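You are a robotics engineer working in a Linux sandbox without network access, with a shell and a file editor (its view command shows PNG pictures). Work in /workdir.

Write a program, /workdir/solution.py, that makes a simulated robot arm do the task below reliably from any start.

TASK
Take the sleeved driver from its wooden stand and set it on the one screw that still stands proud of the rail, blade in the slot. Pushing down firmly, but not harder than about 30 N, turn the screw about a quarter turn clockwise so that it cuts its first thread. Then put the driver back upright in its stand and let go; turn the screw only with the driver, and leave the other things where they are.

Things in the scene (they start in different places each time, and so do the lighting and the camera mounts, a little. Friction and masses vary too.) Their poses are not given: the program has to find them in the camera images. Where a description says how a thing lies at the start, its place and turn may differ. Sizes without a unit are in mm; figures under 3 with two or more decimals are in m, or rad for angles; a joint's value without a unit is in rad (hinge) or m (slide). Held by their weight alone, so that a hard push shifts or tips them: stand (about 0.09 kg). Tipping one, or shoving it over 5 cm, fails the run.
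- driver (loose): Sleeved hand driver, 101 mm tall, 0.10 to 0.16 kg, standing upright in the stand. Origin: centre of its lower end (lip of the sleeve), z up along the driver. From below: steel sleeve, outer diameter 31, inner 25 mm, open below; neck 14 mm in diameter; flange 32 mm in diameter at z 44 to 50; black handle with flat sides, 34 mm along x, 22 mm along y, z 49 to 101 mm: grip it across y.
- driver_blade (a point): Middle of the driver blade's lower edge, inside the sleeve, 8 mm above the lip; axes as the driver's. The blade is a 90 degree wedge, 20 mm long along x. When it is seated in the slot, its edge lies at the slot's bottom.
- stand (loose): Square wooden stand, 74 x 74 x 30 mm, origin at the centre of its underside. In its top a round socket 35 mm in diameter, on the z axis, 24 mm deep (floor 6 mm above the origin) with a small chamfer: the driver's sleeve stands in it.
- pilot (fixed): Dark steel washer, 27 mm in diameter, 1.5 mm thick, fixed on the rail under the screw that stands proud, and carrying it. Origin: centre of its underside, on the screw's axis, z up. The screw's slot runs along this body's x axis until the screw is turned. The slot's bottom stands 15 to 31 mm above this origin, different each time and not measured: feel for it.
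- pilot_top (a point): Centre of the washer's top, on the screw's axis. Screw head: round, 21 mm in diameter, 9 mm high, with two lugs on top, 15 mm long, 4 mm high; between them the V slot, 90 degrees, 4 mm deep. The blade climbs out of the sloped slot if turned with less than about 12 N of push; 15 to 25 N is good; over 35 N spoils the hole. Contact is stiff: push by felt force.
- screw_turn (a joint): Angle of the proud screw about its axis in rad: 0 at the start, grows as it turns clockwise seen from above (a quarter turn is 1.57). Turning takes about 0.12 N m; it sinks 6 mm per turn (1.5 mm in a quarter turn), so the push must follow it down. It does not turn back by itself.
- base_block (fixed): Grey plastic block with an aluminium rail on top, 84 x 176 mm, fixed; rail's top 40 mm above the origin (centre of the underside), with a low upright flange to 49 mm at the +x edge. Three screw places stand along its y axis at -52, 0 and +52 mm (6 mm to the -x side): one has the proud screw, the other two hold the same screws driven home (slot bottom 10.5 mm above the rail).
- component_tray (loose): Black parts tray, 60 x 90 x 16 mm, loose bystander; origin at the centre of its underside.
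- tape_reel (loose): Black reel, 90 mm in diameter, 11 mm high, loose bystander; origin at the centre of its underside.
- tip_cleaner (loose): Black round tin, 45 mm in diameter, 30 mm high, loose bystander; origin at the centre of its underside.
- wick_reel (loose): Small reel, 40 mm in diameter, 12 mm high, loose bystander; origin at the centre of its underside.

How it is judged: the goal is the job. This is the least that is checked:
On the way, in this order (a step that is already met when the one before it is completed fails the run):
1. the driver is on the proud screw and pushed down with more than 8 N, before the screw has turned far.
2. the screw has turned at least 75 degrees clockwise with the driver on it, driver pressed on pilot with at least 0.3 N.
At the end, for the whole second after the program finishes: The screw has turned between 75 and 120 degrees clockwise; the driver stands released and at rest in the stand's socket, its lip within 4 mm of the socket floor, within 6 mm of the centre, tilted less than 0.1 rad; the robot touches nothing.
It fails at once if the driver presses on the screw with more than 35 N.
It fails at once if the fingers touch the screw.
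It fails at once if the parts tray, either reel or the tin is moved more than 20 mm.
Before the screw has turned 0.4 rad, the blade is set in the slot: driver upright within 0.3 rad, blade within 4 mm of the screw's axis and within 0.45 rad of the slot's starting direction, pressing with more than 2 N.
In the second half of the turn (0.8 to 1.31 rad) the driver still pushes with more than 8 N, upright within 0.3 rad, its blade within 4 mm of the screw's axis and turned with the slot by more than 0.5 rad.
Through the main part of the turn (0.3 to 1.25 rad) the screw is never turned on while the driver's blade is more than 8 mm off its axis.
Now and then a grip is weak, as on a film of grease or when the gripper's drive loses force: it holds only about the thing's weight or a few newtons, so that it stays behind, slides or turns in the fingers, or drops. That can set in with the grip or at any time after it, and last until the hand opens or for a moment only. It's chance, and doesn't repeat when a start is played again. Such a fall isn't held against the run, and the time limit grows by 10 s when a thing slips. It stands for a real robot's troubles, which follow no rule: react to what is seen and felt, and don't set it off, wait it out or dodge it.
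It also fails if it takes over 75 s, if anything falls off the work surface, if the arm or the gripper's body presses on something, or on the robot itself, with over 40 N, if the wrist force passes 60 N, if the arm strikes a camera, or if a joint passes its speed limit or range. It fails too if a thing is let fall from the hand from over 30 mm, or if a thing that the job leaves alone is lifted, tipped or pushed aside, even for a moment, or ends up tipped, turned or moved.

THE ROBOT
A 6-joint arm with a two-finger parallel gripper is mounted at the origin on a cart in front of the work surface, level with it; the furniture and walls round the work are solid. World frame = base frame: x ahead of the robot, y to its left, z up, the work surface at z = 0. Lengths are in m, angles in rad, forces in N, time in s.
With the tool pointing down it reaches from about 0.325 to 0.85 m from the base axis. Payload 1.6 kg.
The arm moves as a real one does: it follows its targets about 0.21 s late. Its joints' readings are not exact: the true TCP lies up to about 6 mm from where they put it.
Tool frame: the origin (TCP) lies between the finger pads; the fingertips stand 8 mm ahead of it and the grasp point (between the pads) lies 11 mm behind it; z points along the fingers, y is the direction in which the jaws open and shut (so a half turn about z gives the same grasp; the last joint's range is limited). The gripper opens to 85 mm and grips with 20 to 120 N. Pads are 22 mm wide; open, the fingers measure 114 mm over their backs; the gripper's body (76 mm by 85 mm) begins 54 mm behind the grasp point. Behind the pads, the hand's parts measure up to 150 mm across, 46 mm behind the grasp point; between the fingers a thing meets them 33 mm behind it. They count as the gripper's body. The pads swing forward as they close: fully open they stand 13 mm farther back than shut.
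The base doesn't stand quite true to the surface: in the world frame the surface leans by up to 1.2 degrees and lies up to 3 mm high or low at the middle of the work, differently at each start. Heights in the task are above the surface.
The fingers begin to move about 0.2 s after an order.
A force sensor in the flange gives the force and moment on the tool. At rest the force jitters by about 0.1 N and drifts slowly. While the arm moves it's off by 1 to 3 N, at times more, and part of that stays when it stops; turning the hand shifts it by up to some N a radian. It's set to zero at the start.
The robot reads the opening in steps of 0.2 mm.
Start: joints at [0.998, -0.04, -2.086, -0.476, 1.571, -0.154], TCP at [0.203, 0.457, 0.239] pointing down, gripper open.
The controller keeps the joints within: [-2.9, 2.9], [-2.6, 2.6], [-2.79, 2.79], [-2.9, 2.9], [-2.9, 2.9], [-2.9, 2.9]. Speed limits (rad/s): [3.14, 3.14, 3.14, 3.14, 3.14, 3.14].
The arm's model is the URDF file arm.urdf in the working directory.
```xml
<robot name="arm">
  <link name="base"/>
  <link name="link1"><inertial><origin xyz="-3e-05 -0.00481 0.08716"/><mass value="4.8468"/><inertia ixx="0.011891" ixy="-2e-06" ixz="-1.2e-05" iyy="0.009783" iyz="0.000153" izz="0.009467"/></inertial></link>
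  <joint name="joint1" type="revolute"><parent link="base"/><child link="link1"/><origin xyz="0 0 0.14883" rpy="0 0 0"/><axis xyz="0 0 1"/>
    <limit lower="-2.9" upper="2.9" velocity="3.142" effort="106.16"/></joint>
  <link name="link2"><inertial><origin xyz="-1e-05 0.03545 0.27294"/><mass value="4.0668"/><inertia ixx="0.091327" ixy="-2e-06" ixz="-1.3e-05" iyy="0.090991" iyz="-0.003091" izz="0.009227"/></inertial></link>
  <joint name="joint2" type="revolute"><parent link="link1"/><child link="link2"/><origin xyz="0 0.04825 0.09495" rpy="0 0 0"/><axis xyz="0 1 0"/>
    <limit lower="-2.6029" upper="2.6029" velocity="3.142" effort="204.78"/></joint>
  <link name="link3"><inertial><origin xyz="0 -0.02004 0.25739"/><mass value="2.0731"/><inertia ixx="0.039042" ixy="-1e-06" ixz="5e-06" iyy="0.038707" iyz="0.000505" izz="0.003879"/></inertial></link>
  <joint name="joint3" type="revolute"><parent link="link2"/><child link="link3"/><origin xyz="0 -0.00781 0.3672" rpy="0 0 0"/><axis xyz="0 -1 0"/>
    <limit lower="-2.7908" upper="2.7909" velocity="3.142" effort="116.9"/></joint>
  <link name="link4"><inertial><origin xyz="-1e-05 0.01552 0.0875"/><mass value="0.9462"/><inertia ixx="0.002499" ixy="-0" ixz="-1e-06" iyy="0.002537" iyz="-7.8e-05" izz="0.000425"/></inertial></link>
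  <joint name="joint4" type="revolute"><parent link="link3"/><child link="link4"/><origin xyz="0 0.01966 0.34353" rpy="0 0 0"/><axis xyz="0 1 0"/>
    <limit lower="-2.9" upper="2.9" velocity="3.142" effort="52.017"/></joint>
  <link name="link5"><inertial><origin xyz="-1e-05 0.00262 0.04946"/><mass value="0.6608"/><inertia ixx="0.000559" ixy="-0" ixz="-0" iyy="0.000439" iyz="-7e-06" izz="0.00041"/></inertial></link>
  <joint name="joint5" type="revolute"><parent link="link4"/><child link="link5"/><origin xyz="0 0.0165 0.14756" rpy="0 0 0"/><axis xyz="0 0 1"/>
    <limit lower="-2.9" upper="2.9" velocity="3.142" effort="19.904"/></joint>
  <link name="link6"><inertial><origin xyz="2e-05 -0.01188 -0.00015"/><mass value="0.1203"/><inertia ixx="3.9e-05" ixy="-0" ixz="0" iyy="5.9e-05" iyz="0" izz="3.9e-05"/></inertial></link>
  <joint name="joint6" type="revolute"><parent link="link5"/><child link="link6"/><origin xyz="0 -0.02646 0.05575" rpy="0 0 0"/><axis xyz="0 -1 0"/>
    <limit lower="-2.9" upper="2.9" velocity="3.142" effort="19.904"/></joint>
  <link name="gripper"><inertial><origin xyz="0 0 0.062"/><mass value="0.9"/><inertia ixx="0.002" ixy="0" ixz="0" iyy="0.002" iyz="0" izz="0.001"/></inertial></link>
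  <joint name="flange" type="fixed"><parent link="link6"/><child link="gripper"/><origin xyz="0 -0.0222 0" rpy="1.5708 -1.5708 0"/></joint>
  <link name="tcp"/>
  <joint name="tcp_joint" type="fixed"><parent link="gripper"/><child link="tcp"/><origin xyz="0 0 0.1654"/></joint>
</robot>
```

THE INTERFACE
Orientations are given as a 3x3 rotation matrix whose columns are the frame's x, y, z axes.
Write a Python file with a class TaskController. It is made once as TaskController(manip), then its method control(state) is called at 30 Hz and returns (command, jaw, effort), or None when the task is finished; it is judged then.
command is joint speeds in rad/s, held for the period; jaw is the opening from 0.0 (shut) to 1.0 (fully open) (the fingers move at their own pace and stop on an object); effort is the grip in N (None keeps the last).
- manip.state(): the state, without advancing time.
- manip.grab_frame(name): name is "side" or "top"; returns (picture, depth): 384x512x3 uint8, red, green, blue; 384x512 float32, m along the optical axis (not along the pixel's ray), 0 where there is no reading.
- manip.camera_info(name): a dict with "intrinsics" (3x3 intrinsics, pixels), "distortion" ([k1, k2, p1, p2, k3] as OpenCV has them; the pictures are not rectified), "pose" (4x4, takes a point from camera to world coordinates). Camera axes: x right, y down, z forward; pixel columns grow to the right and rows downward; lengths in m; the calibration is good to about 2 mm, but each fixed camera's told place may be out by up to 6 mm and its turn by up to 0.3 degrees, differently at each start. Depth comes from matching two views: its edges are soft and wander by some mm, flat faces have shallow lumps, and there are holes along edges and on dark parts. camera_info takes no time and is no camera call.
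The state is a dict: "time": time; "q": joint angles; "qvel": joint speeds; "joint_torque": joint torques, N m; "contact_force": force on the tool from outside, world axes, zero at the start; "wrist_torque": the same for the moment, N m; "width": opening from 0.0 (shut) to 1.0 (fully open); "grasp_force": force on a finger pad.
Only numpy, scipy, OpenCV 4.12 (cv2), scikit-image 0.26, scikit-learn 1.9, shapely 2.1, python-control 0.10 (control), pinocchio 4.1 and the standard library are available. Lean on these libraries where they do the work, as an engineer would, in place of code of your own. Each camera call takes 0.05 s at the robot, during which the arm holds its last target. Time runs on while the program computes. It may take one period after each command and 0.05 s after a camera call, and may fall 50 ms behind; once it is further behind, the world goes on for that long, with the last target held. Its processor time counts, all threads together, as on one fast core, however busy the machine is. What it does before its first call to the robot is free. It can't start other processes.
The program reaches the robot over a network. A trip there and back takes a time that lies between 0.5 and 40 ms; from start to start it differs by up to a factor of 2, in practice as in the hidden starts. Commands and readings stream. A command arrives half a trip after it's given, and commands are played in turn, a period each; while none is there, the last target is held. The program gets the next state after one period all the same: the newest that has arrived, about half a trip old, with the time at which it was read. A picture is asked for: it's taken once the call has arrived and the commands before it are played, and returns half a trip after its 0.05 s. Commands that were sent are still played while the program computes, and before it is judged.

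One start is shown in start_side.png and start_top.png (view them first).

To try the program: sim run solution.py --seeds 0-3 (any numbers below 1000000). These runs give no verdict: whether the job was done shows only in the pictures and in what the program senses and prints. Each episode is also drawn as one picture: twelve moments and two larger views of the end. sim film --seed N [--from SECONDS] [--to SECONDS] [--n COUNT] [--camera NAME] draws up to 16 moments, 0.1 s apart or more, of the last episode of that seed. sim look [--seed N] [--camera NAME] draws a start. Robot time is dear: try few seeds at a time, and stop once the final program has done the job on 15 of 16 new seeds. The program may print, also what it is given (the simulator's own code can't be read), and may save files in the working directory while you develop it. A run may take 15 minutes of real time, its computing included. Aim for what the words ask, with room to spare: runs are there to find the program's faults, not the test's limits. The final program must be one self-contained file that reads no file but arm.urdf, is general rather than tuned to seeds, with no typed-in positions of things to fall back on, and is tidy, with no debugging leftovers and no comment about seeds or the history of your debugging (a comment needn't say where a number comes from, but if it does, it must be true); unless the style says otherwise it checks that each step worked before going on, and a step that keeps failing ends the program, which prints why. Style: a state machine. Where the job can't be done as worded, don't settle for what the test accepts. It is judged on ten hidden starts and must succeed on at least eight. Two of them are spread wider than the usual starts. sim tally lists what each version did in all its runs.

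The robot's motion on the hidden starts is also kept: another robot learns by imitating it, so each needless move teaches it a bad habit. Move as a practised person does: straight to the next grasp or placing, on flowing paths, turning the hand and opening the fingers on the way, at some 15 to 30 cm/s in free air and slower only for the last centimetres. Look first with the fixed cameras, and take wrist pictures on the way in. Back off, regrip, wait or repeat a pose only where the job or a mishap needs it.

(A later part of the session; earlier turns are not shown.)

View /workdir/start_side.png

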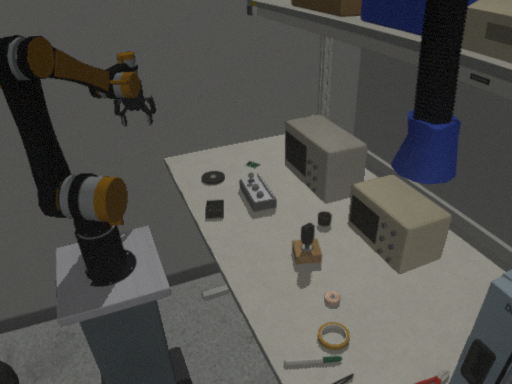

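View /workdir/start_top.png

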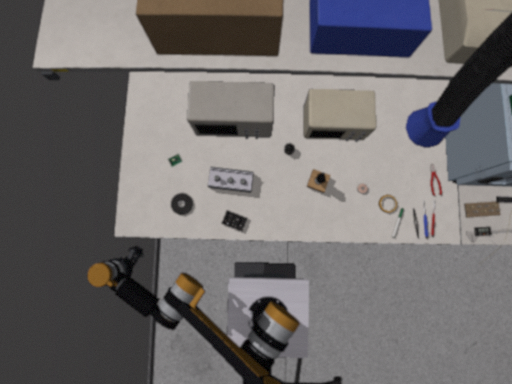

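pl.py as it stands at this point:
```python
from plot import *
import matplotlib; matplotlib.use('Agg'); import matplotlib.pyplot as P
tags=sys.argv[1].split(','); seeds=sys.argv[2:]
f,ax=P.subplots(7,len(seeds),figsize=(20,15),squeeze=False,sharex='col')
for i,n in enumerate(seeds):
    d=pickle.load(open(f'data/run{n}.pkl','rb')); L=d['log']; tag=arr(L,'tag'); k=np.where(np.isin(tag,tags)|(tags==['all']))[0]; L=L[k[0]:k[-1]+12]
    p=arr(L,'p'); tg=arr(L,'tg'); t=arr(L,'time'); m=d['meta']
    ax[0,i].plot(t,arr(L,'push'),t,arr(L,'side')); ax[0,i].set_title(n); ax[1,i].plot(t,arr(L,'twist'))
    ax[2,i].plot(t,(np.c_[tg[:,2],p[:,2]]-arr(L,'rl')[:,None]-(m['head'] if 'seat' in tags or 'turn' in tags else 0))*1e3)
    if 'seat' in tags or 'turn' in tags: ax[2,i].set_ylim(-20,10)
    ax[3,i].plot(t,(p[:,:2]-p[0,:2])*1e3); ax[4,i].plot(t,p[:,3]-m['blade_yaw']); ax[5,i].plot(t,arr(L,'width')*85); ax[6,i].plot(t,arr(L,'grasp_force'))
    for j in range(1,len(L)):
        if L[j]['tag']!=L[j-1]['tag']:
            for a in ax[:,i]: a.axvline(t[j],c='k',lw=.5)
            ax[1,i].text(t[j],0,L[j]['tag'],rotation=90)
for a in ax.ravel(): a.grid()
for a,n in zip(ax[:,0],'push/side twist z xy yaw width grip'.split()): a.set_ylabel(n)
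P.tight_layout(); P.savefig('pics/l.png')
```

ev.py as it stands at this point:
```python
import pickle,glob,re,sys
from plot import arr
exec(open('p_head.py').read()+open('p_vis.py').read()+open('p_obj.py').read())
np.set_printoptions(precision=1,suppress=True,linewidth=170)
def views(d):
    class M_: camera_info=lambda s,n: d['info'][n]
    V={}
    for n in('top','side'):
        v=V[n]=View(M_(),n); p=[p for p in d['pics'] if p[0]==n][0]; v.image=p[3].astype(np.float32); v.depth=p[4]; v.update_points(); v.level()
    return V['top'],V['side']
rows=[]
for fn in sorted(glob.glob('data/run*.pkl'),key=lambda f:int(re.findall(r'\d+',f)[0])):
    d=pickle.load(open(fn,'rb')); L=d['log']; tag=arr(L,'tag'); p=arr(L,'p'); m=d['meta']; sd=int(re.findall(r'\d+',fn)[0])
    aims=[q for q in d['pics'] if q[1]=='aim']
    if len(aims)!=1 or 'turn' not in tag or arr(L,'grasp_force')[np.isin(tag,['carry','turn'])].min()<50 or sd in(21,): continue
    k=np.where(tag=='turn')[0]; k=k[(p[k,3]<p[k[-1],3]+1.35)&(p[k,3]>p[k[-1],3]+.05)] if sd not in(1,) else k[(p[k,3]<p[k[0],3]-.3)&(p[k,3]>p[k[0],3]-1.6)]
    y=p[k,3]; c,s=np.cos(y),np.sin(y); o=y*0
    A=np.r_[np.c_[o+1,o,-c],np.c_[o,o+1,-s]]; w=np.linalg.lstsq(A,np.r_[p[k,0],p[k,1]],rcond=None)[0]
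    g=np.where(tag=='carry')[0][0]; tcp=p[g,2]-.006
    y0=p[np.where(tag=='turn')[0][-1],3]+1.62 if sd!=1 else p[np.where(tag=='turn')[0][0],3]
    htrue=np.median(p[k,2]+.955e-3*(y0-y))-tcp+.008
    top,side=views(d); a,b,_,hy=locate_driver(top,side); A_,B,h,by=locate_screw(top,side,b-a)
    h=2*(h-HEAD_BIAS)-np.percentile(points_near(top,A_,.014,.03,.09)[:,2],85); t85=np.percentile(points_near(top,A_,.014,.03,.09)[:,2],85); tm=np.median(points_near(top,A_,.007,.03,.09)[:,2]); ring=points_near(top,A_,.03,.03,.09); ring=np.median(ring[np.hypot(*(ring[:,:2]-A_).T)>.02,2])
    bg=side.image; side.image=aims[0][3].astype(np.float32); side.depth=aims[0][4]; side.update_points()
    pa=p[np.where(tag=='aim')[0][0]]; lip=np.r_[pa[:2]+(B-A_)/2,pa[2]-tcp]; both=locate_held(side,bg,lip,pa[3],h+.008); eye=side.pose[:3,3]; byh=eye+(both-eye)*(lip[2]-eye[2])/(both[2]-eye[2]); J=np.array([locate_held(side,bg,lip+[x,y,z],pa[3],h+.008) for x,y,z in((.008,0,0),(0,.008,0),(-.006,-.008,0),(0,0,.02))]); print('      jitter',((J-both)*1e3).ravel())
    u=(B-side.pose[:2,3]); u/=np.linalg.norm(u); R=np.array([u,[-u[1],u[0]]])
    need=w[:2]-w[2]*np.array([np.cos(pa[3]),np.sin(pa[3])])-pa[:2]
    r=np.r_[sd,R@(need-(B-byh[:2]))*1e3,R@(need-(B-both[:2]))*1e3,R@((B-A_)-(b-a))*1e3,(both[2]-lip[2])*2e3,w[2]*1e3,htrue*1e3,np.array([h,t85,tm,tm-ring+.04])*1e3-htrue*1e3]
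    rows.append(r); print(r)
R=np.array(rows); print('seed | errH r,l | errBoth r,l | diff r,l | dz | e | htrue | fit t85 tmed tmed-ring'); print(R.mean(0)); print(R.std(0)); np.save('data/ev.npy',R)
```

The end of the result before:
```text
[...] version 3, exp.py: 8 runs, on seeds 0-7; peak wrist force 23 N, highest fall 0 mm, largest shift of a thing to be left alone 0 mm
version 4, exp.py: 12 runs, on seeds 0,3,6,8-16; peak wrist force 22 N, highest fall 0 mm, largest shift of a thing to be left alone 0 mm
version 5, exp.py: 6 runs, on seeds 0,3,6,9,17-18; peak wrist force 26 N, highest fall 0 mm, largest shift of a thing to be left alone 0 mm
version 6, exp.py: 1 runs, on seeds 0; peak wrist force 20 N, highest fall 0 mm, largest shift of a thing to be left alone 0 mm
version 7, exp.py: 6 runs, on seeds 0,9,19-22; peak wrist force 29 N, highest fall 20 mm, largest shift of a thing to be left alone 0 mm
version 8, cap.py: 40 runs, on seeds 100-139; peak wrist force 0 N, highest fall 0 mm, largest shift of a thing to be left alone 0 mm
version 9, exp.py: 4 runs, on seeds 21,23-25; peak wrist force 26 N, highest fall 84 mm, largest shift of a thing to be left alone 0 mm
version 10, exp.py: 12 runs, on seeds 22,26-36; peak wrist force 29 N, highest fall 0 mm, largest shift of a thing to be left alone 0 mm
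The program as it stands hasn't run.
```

```bash
cd /workdir && OMP_NUM_THREADS=1 python3 pl.py seat,turn 35 29 33 32; grep -v drawn run.log | head -120
```

View /workdir/pics/l.png

```text
seed 22: ran (23.86 s, 0.18 s of it while the program computed)
  peaks (forces smoothed over 0.04 s; joint_speed as a share of its limit): {'wrist_N': 20.05, 'joint_speed': 0.44}
  printed:
      8.0 held [ 1.53 -6.1   0.07]
      10.4 seat depth -5.83 twist 5.1
      11.8 found -7.67 yaw 0.43
      15.2 turned 90.7 1.0 slot-block 0.29 offset 4.2 sank 1.02
      21.0 inserted 6.05
    Done: screw turned by about 91 degrees, driver back in its stand.
    data/r_991391.pkl look@0.0 reach@0.5 grip@4.7 carry@5.2 aim@8.0 seat@8.6 find_slot@10.4 turn@11.8 bring_back@15.2 insert@18.6 release@21.0 leave@21.4 finish@22.4
      turn: push max 21.3, side max 7.6, twist med 0.152
      held: width 21.0..21.0 force 88..91
seed 26: ran (28.05 s, 0.24 s of it while the program computed)
  peaks (forces smoothed over 0.04 s; joint_speed as a share of its limit): {'wrist_N': 17.85, 'joint_speed': 0.62}
  printed:
      13.5 held [-0.09 -0.79  0.23]
      16.1 seat depth -7.18 twist -7.27
      16.1 found -7.18 yaw -0.0
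      19.4 turned 90.77 1.0 slot-block -0.25 offset 4.42 sank 1.02
      25.2 inserted 5.98
    Done: screw turned by about 91 degrees, driver back in its stand.
    data/r_9720098.pkl look@0.0 reach@0.6 grip@4.8 carry@5.3 set_back@5.7 release@9.1 regrip@9.5 grip@10.3 carry@10.8 aim@13.5 seat@14.1 turn@16.1 bring_back@19.4 insert@22.8 release@25.2 leave@25.6 finish@26.6
      turn: push max 18.5, side max 7.1, twist med 0.093
      held: width 21.0..21.3 force 48..91
seed 27: ran (22.69 s, 0.22 s of it while the program computed)
  peaks (forces smoothed over 0.04 s; joint_speed as a share of its limit): {'wrist_N': 18.12, 'joint_speed': 0.63}
  printed:
      7.8 held [ 0.31 -3.57 -0.47]
      10.3 seat depth -6.15 twist 4.42
      10.7 found -6.19 yaw 0.05
      13.8 turned 90.67 1.0 slot-block -0.13 offset 0.2 sank 1.38
      19.9 inserted 6.0
    Done: screw turned by about 91 degrees, driver back in its stand.
    data/r_9630073.pkl look@0.0 reach@0.6 grip@4.7 carry@5.2 aim@7.8 seat@8.4 find_slot@10.3 turn@10.7 bring_back@13.8 insert@17.4 release@19.9 leave@20.2 finish@21.2
      turn: push max 19.8, side max 1.8, twist med 0.121
      held: width 21.1..21.1 force 86..88
seed 28: ran (23.37 s, 0.39 s of it while the program computed)
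  peaks (forces smoothed over 0.04 s; joint_speed as a share of its limit): {'wrist_N': 18.1, 'joint_speed': 0.66}
  printed:
      7.7 held [-0.4  -1.88  0.53]
      11.2 seat depth -9.07 twist -4.54
      11.2 found -9.07 yaw 0.0
      14.7 turned 90.8 1.0 slot-block -0.18 offset 3.01 sank 1.0
      20.5 inserted 5.99
    Done: screw turned by about 91 degrees, driver back in its stand.
    data/r_9344467.pkl look@0.0 reach@0.7 grip@4.3 carry@4.8 aim@7.7 seat@8.2 turn@11.2 bring_back@14.7 insert@18.1 release@20.5 leave@20.9 finish@21.9
      turn: push max 19.8, side max 5.6, twist med 0.163
      held: width 21.0..21.0 force 88..90
seed 29: ran (40.27 s, 0.29 s of it while the program computed)
  peaks (forces smoothed over 0.04 s; joint_speed as a share of its limit): {'wrist_N': 25.49, 'joint_speed': 0.39}
  printed:
      7.7 held [-1.16 -4.86  0.73]
      9.5 seat depth -1.15 twist 0.32
      9.5 feel [-0.04 -1.  ]
      9.8 seat depth -2.3 twist 0.82
      12.3 found -8.99 yaw 0.57
      13.7 turned 27.13 0.0 slot-block 0.52 offset 0.01 sank 1.19
      15.5 held [-0.17 -0.59  2.21]
      18.1 seat depth -8.35 twist -1.62
      20.9 found -9.02 yaw 1.75
      23.0 turned 6.69 0.0 slot-block 0.93 offset 1.48 sank 0.06
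      24.8 held [-1.31  1.8   2.25]
      28.2 seat depth -11.71 twist 2.14
      29.0 found -12.19 yaw 1.45
      31.5 turned 57.12 1.0 slot-block 1.26 offset 2.5 sank 0.69
      37.4 inserted 2.54
    Done: screw turned by about 91 degrees, driver back in its stand.
    data/r_425108.pkl look@0.0 reach@0.6 grip@4.6 carry@5.1 aim@7.7 seat@8.3 feel_about@9.5 seat@9.7 find_slot@9.8 turn@12.3 reset_blade@13.7 aim@15.5 seat@16.0 find_slot@18.1 turn@20.9 reset_blade@23.0 aim@24.8 seat@25.4 find_slot@28.2 turn@29.0 bring_back@31.5 insert@34.6 release@37.4 leave@37.8 finish@38.8
      turn: push max 27.2, side max 7.6, twist med -0.001
      held: width 21.0..21.3 force 50..93
seed 30: ran (23.99 s, 0.38 s of it while the program computed)
  peaks (forces smoothed over 0.04 s; joint_speed as a share of its limit): {'wrist_N': 17.64, 'joint_speed': 0.5}
  printed:
      7.2 held [-0.08 -1.43 -0.34]
      10.3 seat depth -5.52 twist 6.35
      11.6 found -7.19 yaw 0.37
      15.4 turned 90.89 1.0 slot-block 0.19 offset 3.35 sank 1.04
      21.2 inserted 5.97
    Done: screw turned by about 91 degrees, driver back in its stand.
    data/r_9194226.pkl look@0.0 reach@0.7 grip@4.0 carry@4.5 aim@7.2 seat@7.8 find_slot@10.3 turn@11.6 bring_back@15.4 insert@18.7 release@21.2 leave@21.6 finish@22.6
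      turn: push max 19.2, side max 6.8, twist med 0.124
      held: width 21.3..21.3 force 84..88
seed 31: ran (21.74 s, 0.2 s of it while the program computed)
  peaks (forces smoothed over 0.04 s; joint_speed as a share of its limit): {'wrist_N': 18.89, 'joint_speed': 0.59}
  printed:
      7.0 held [ 0.47 -3.29 -0.07]
      9.5 seat depth -6.69 twist -6.44
      9.5 found -6.69 yaw 0.0
      13.0 turned 90.97 1.0 slot-block -0.35 offset 3.52 sank 1.23
      18.9 inserted 6.01
    Done: screw turned by about 91 degrees, driver back in its stand.
    data/r_8933548.pkl look@0.0 reach@0.5 grip@4.3 carry@4.8 aim@7.0 seat@7.5 turn@9.5 bring_back@13.0 insert@16.5 release@18.9 leave@19.3 finish@20.3
      turn: push max 19.7, side max 4.5, twist med 0.092
      held: width 21.3..21.3 force 85..87
seed 32: ran (22.97 s, 0.42 s of it while the program computed)
  peaks (forces smoothed over 0.04 s; joint_speed as a share of its limit): {'wrist_N': 28.92, 'joint_speed': 0.64}
  printed:
      7.4 held [-5.19  5.37  0.59]
      10.1 seat depth -8.39 twist 7.44
      10.9 found -9.21 yaw 0.21
      14.1 turned 90.97 1.0 slot-block 0.02 offset -4.83 sank 1.43
      20.1 inserted 5.99
    Done: screw turned by about 91 degrees, driver back in its stand.
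    data/r_9913344.pkl look@0.0 reach@0.8 grip@4.2 carry@4.7 aim@7.4 seat@7.9 find_slot@10.1 turn@10.9 bring_back@14.1 insert@17.7 release@20.1 leave@20.5 finish@21.5
      turn: push max 29.5, side max 10.0, twist med 0.106
      held: width 21.0..21.0 force 88..92
seed 33: ran (44.02 s, 0.31 s of it while the program computed)
  peaks (forces smoothed over 0.04 s; joint_speed as a share of its limit): {'wrist_N': 17.56, 'joint_speed': 0.59}
  printed:
      8.0 held [-0.29 -8.08 -1.78]
      10.0 seat depth 0.2 twist -0.2
      10.0 feel [ 1.   -0.08]
      11.1 seat depth -1.12 twist 4.39
      11.1 feel [ 0.18 -0.98]
      14.2 seat depth -2.68 twist 0.57
      26.5 held [ -1.28 -10.14  -1.56]
      28.0 seat depth 4.57 twist -0.85
      28.0 feel [ 0.07 -1.  ]
      29.6 seat depth -0.91 twist -4.53
      29.6 found -0.91 yaw -0.27
```

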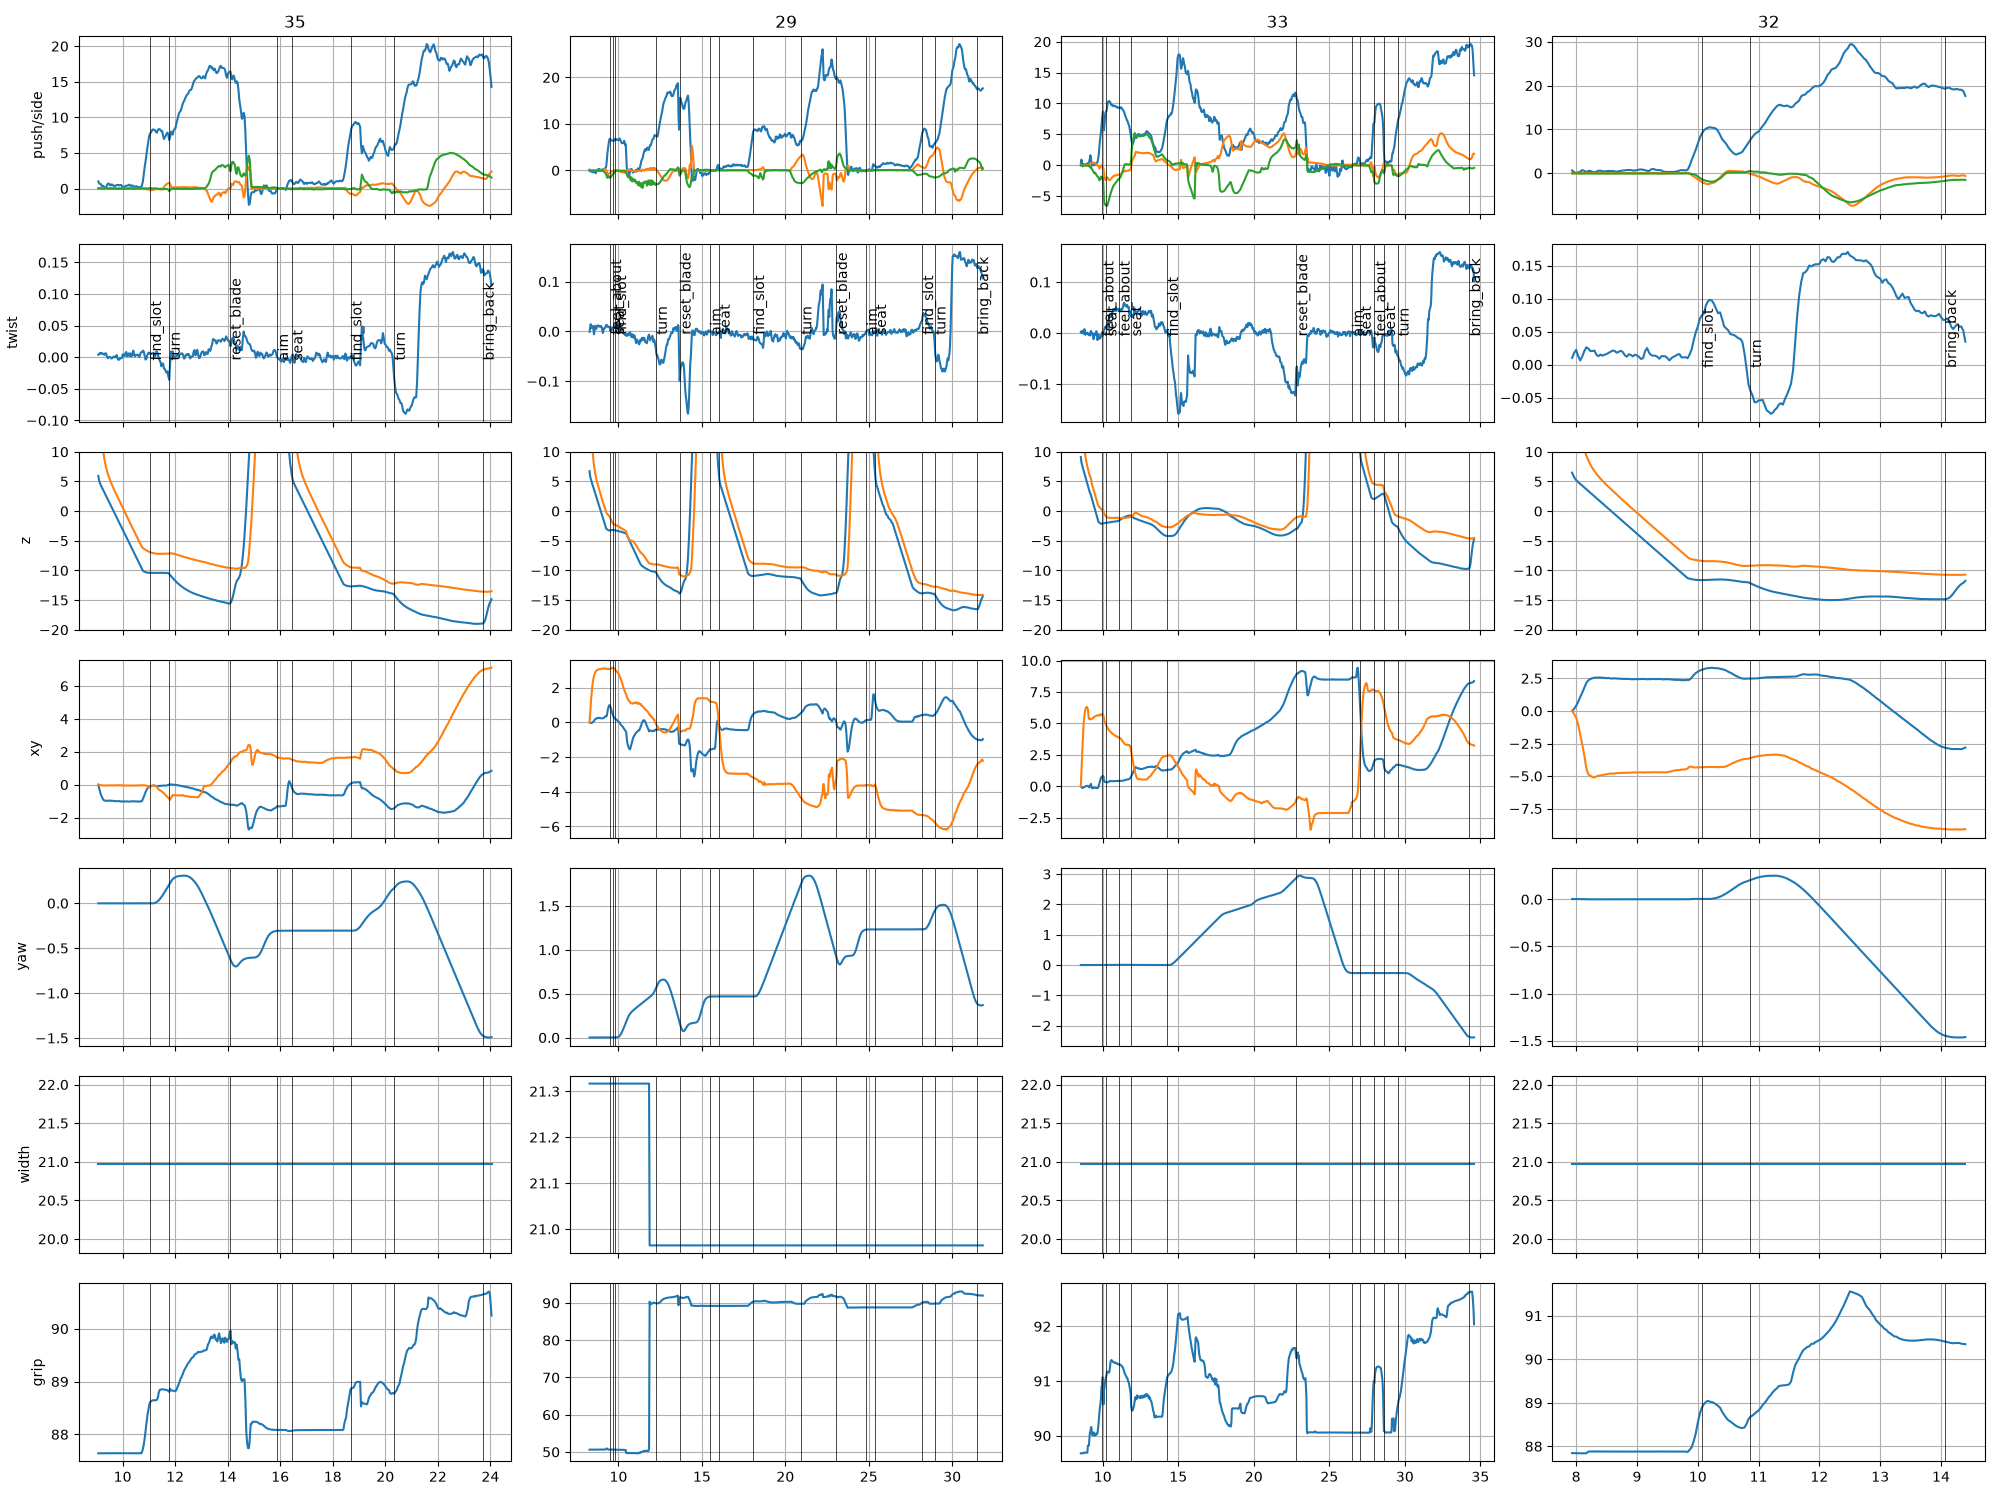

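```bash
cd /workdir && sed -n 120,200p run.log | grep -v drawn; cat plot.py; cat > sl.py <<'E'
import pickle,glob,re,sys
from plot import arr
exec(open('p_head.py').read()+open('p_vis.py').read()+open('p_obj.py').read())
def views(d):
    class M_: camera_info=lambda s,n: d['info'][n]
    V={}
    for n in('top','side'):
        v=V[n]=View(M_(),n); p=[p for p in d['pics'] if p[0]==n][0]; v.image=p[3].astype(np.float32); v.depth=p[4]; v.update_points(); v.level()
    return V['top'],V['side']
out={}
for fn in sorted(glob.glob('data/run*.pkl'),key=lambda f:int(re.findall(r'\d+',f)[0])):
    d=pickle.load(open(fn,'rb')); L=d['log']; tag=arr(L,'tag'); p=arr(L,'p'); m=d['meta']; sd=int(re.findall(r'\d+',fn)[0])
    top,side=views(d); a,b,_,hy=locate_driver(top,side); A,B,h,by=locate_screw(top,side,b-a)
    k=np.where(tag=='turn')[0]
    if not len(k): continue
    tw=arr(L,'twist')[k]; j=np.argmax(tw>0.07); s=wrap_half(p[k[j],3]-by)
    print(sd,'slot-block %.2f'%s,'by %.2f'%by,'h %.1f'%(h*1e3),'n seat',sum(tag[1:][tag[:-1]!=tag[1:]]=='seat'))
    out[sd]=dict(top=top,side=side,A=A,B=B,h=h,by=by,s=s)
    for v in(top,side): v.manip=None
pickle.dump(out,open('data/slots.pk','wb'))
E
OMP_NUM_THREADS=1 python3 sl.py
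```

```text
      29.6 found -0.91 yaw -0.27
      34.2 turned 90.59 1.0 slot-block -0.91 offset 4.02 sank 1.19
      38.4 realign [-1.79 -2.68 -0.78] stand moved [-1.06  1.01]
      41.1 inserted 9.04
    Done: screw turned by about 91 degrees, driver back in its stand.
    data/r_737843.pkl look@0.0 reach@0.6 grip@4.9 carry@5.4 aim@8.0 seat@8.6 feel_about@10.0 seat@10.2 feel_about@11.1 seat@11.8 find_slot@14.2 reset_blade@22.8 aim@26.5 seat@27.1 feel_about@28.0 seat@28.6 turn@29.6 bring_back@34.2 realign@38.1 insert@39.2 release@41.1 leave@41.5 finish@42.6
      turn: push max 19.5, side max 5.5, twist med 0.128
      held: width 21.0..21.7 force 13..93
seed 34: ran (23.33 s, 0.16 s of it while the program computed)
  peaks (forces smoothed over 0.04 s; joint_speed as a share of its limit): {'wrist_N': 17.35, 'joint_speed': 0.47}
  printed:
      7.3 held [ 4.82 -6.85 -0.05]
      9.6 seat depth -3.99 twist 0.33
      11.3 found -6.73 yaw 0.55
      14.7 turned 91.22 1.0 slot-block 0.4 offset 3.77 sank 0.8
      20.5 inserted 5.98
    Done: screw turned by about 91 degrees, driver back in its stand.
    data/r_9978597.pkl look@0.0 reach@0.5 grip@3.9 carry@4.4 aim@7.3 seat@7.8 find_slot@9.6 turn@11.3 bring_back@14.7 insert@18.1 release@20.5 leave@20.9 finish@21.9
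      turn: push max 18.7, side max 8.1, twist med 0.130
      held: width 21.0..21.0 force 88..91
seed 35: ran (32.57 s, 0.33 s of it while the program computed)
  peaks (forces smoothed over 0.04 s; joint_speed as a share of its limit): {'wrist_N': 18.23, 'joint_speed': 0.32}
  printed:
      8.5 held [0.22 1.39 0.57]
      11.0 seat depth -6.92 twist 0.54
      11.8 found -7.14 yaw 0.21
      14.1 turned 0.0 0.0 slot-block -0.73 offset 0.95 sank 0.0
      15.9 held [-0.03 -0.64  0.75]
      18.7 seat depth -9.46 twist -0.01
      20.3 found -12.19 yaw 0.17
      23.7 turned 90.92 1.0 slot-block -0.01 offset 3.55 sank 1.25
      29.7 inserted 5.98
    Done: screw turned by about 91 degrees, driver back in its stand.
    data/r_9631302.pkl look@0.0 reach@0.7 grip@5.0 carry@5.5 aim@8.5 seat@9.1 find_slot@11.0 turn@11.8 reset_blade@14.1 aim@15.9 seat@16.4 find_slot@18.7 turn@20.3 bring_back@23.7 insert@27.3 release@29.7 leave@30.1 finish@31.1
      turn: push max 20.3, side max 5.4, twist med 0.026
      held: width 21.0..21.0 force 88..91
seed 36: ran (21.55 s, 0.21 s of it while the program computed)
  peaks (forces smoothed over 0.04 s; joint_speed as a share of its limit): {'wrist_N': 17.54, 'joint_speed': 0.67}
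  printed:
      7.1 held [ 2.75 -6.1  -0.34]
      9.7 seat depth -6.33 twist -6.41
      9.7 found -6.33 yaw -0.0
      13.0 turned 90.69 1.0 slot-block -0.26 offset 5.62 sank 0.7
      18.7 inserted 5.97
    Done: screw turned by about 91 degrees, driver back in its stand.
    data/r_1123941.pkl look@0.0 reach@0.5 grip@4.0 carry@4.6 aim@7.1 seat@7.7 turn@9.7 bring_back@13.0 insert@16.3 release@18.7 leave@19.1 finish@20.1
      turn: push max 18.3, side max 8.8, twist med 0.150
      held: width 21.0..21.0 force 88..90
12 run
import pickle,numpy as np,cv2,sys
def plot(L,series,fn,t0=None,t1=None,W=1900,H=210):
    t=np.array([l['time'] for l in L]); k=(t>=(t0 or 0))&(t<=(t1 or 1e9)); T=t[k]; out=[]
    X=lambda t:(60+(t-T[0])/(T[-1]-T[0])*(W-70)).astype(int)
    for name,y in series:
        y=np.array(y,float).reshape(len(t),-1)[k]; im=np.full((H,W,3),255,np.uint8); lo,hi=np.nanmin(y),np.nanmax(y)+1e-9
        Y=lambda v:(H-10-(v-lo)/(hi-lo)*(H-25)).astype(int)
        st=10**np.floor(np.log10((hi-lo)/2)); st*= 5 if (hi-lo)/st>14 else 2 if (hi-lo)/st>7 else 1
        for g in np.arange(np.ceil(lo/st),hi/st)*st: cv2.line(im,(60,int(Y(g))),(W,int(Y(g))),(225,)*3); cv2.putText(im,'%.4g'%g,(0,int(Y(g))+4),0,.4,(0,0,0))
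        for g in np.arange(np.ceil(T[0]),T[-1]): cv2.line(im,(int(X(g)),0),(int(X(g)),H),(235,)*3); cv2.putText(im,'%d'%g,(int(X(g)),H-2),0,.35,(0,0,0))
        for i in range(1,len(L)):
            if k[i] and L[i]['tag']!=L[i-1]['tag']: cv2.line(im,(int(X(t[i])),0),(int(X(t[i])),H),(170,)*3); out or cv2.putText(im,L[i]['tag'],(int(X(t[i])),25+12*(i%3)),0,.45,(0,0,0))
        for j in range(y.shape[1]): cv2.polylines(im,[np.c_[X(T),Y(np.nan_to_num(y[:,j],nan=lo))].astype(np.int32)],False,[(0,0,220),(0,160,0),(220,0,0),(0,0,0)][j%4],1,cv2.LINE_AA)
        cv2.putText(im,name,(65,12),0,.5,(0,0,0)); out.append(im)
    cv2.imwrite(fn,np.vstack(out))
def arr(L,k): return np.array([l[k] for l in L])
0 slot-block -0.34 by -0.34 h 63.1 n seat 1
1 slot-block -0.03 by 0.31 h 58.4 n seat 1
2 slot-block 0.11 by -0.29 h 67.4 n seat 1
3 slot-block 0.45 by 0.06 h 66.0 n seat 1
4 slot-block -0.13 by -0.30 h 70.0 n seat 1
5 slot-block 0.38 by -0.15 h 61.9 n seat 1
6 slot-block 0.25 by -0.09 h 59.1 n seat 1
7 slot-block -0.00 by -0.19 h 66.1 n seat 1
9 slot-block 0.27 by 0.19 h 65.9 n seat 1
17 slot-block -0.45 by -0.10 h 65.0 n seat 1
18 slot-block -0.54 by -0.29 h 64.6 n seat 1
19 slot-block -0.07 by -0.30 h 63.7 n seat 1
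20 slot-block 0.25 by 0.01 h 55.6 n seat 2
21 slot-block 0.23 by -0.29 h 56.2 n seat 1
22 slot-block 0.27 by 0.10 h 60.9 n seat 1
23 slot-block -0.14 by -0.28 h 66.1 n seat 1
24 slot-block 0.06 by 0.01 h 60.6 n seat 1
25 slot-block 0.01 by -0.08 h 69.4 n seat 1
26 slot-block -0.25 by 0.15 h 59.8 n seat 1
27 slot-block -0.13 by -0.12 h 58.6 n seat 1
28 slot-block -0.17 by -0.33 h 66.1 n seat 1
29 slot-block 1.46 by -0.16 h 55.3 n seat 4
30 slot-block 0.19 by 0.07 h 66.8 n seat 1
31 slot-block -0.35 by -0.02 h 55.3 n seat 1
32 slot-block 0.04 by -0.13 h 57.7 n seat 1
33 slot-block -0.90 by -0.18 h 61.3 n seat 5
34 slot-block 0.38 by 0.10 h 57.0 n seat 1
35 slot-block -0.01 by 0.31 h 66.1 n seat 2
36 slot-block -0.23 by -0.07 h 61.7 n seat 1
```

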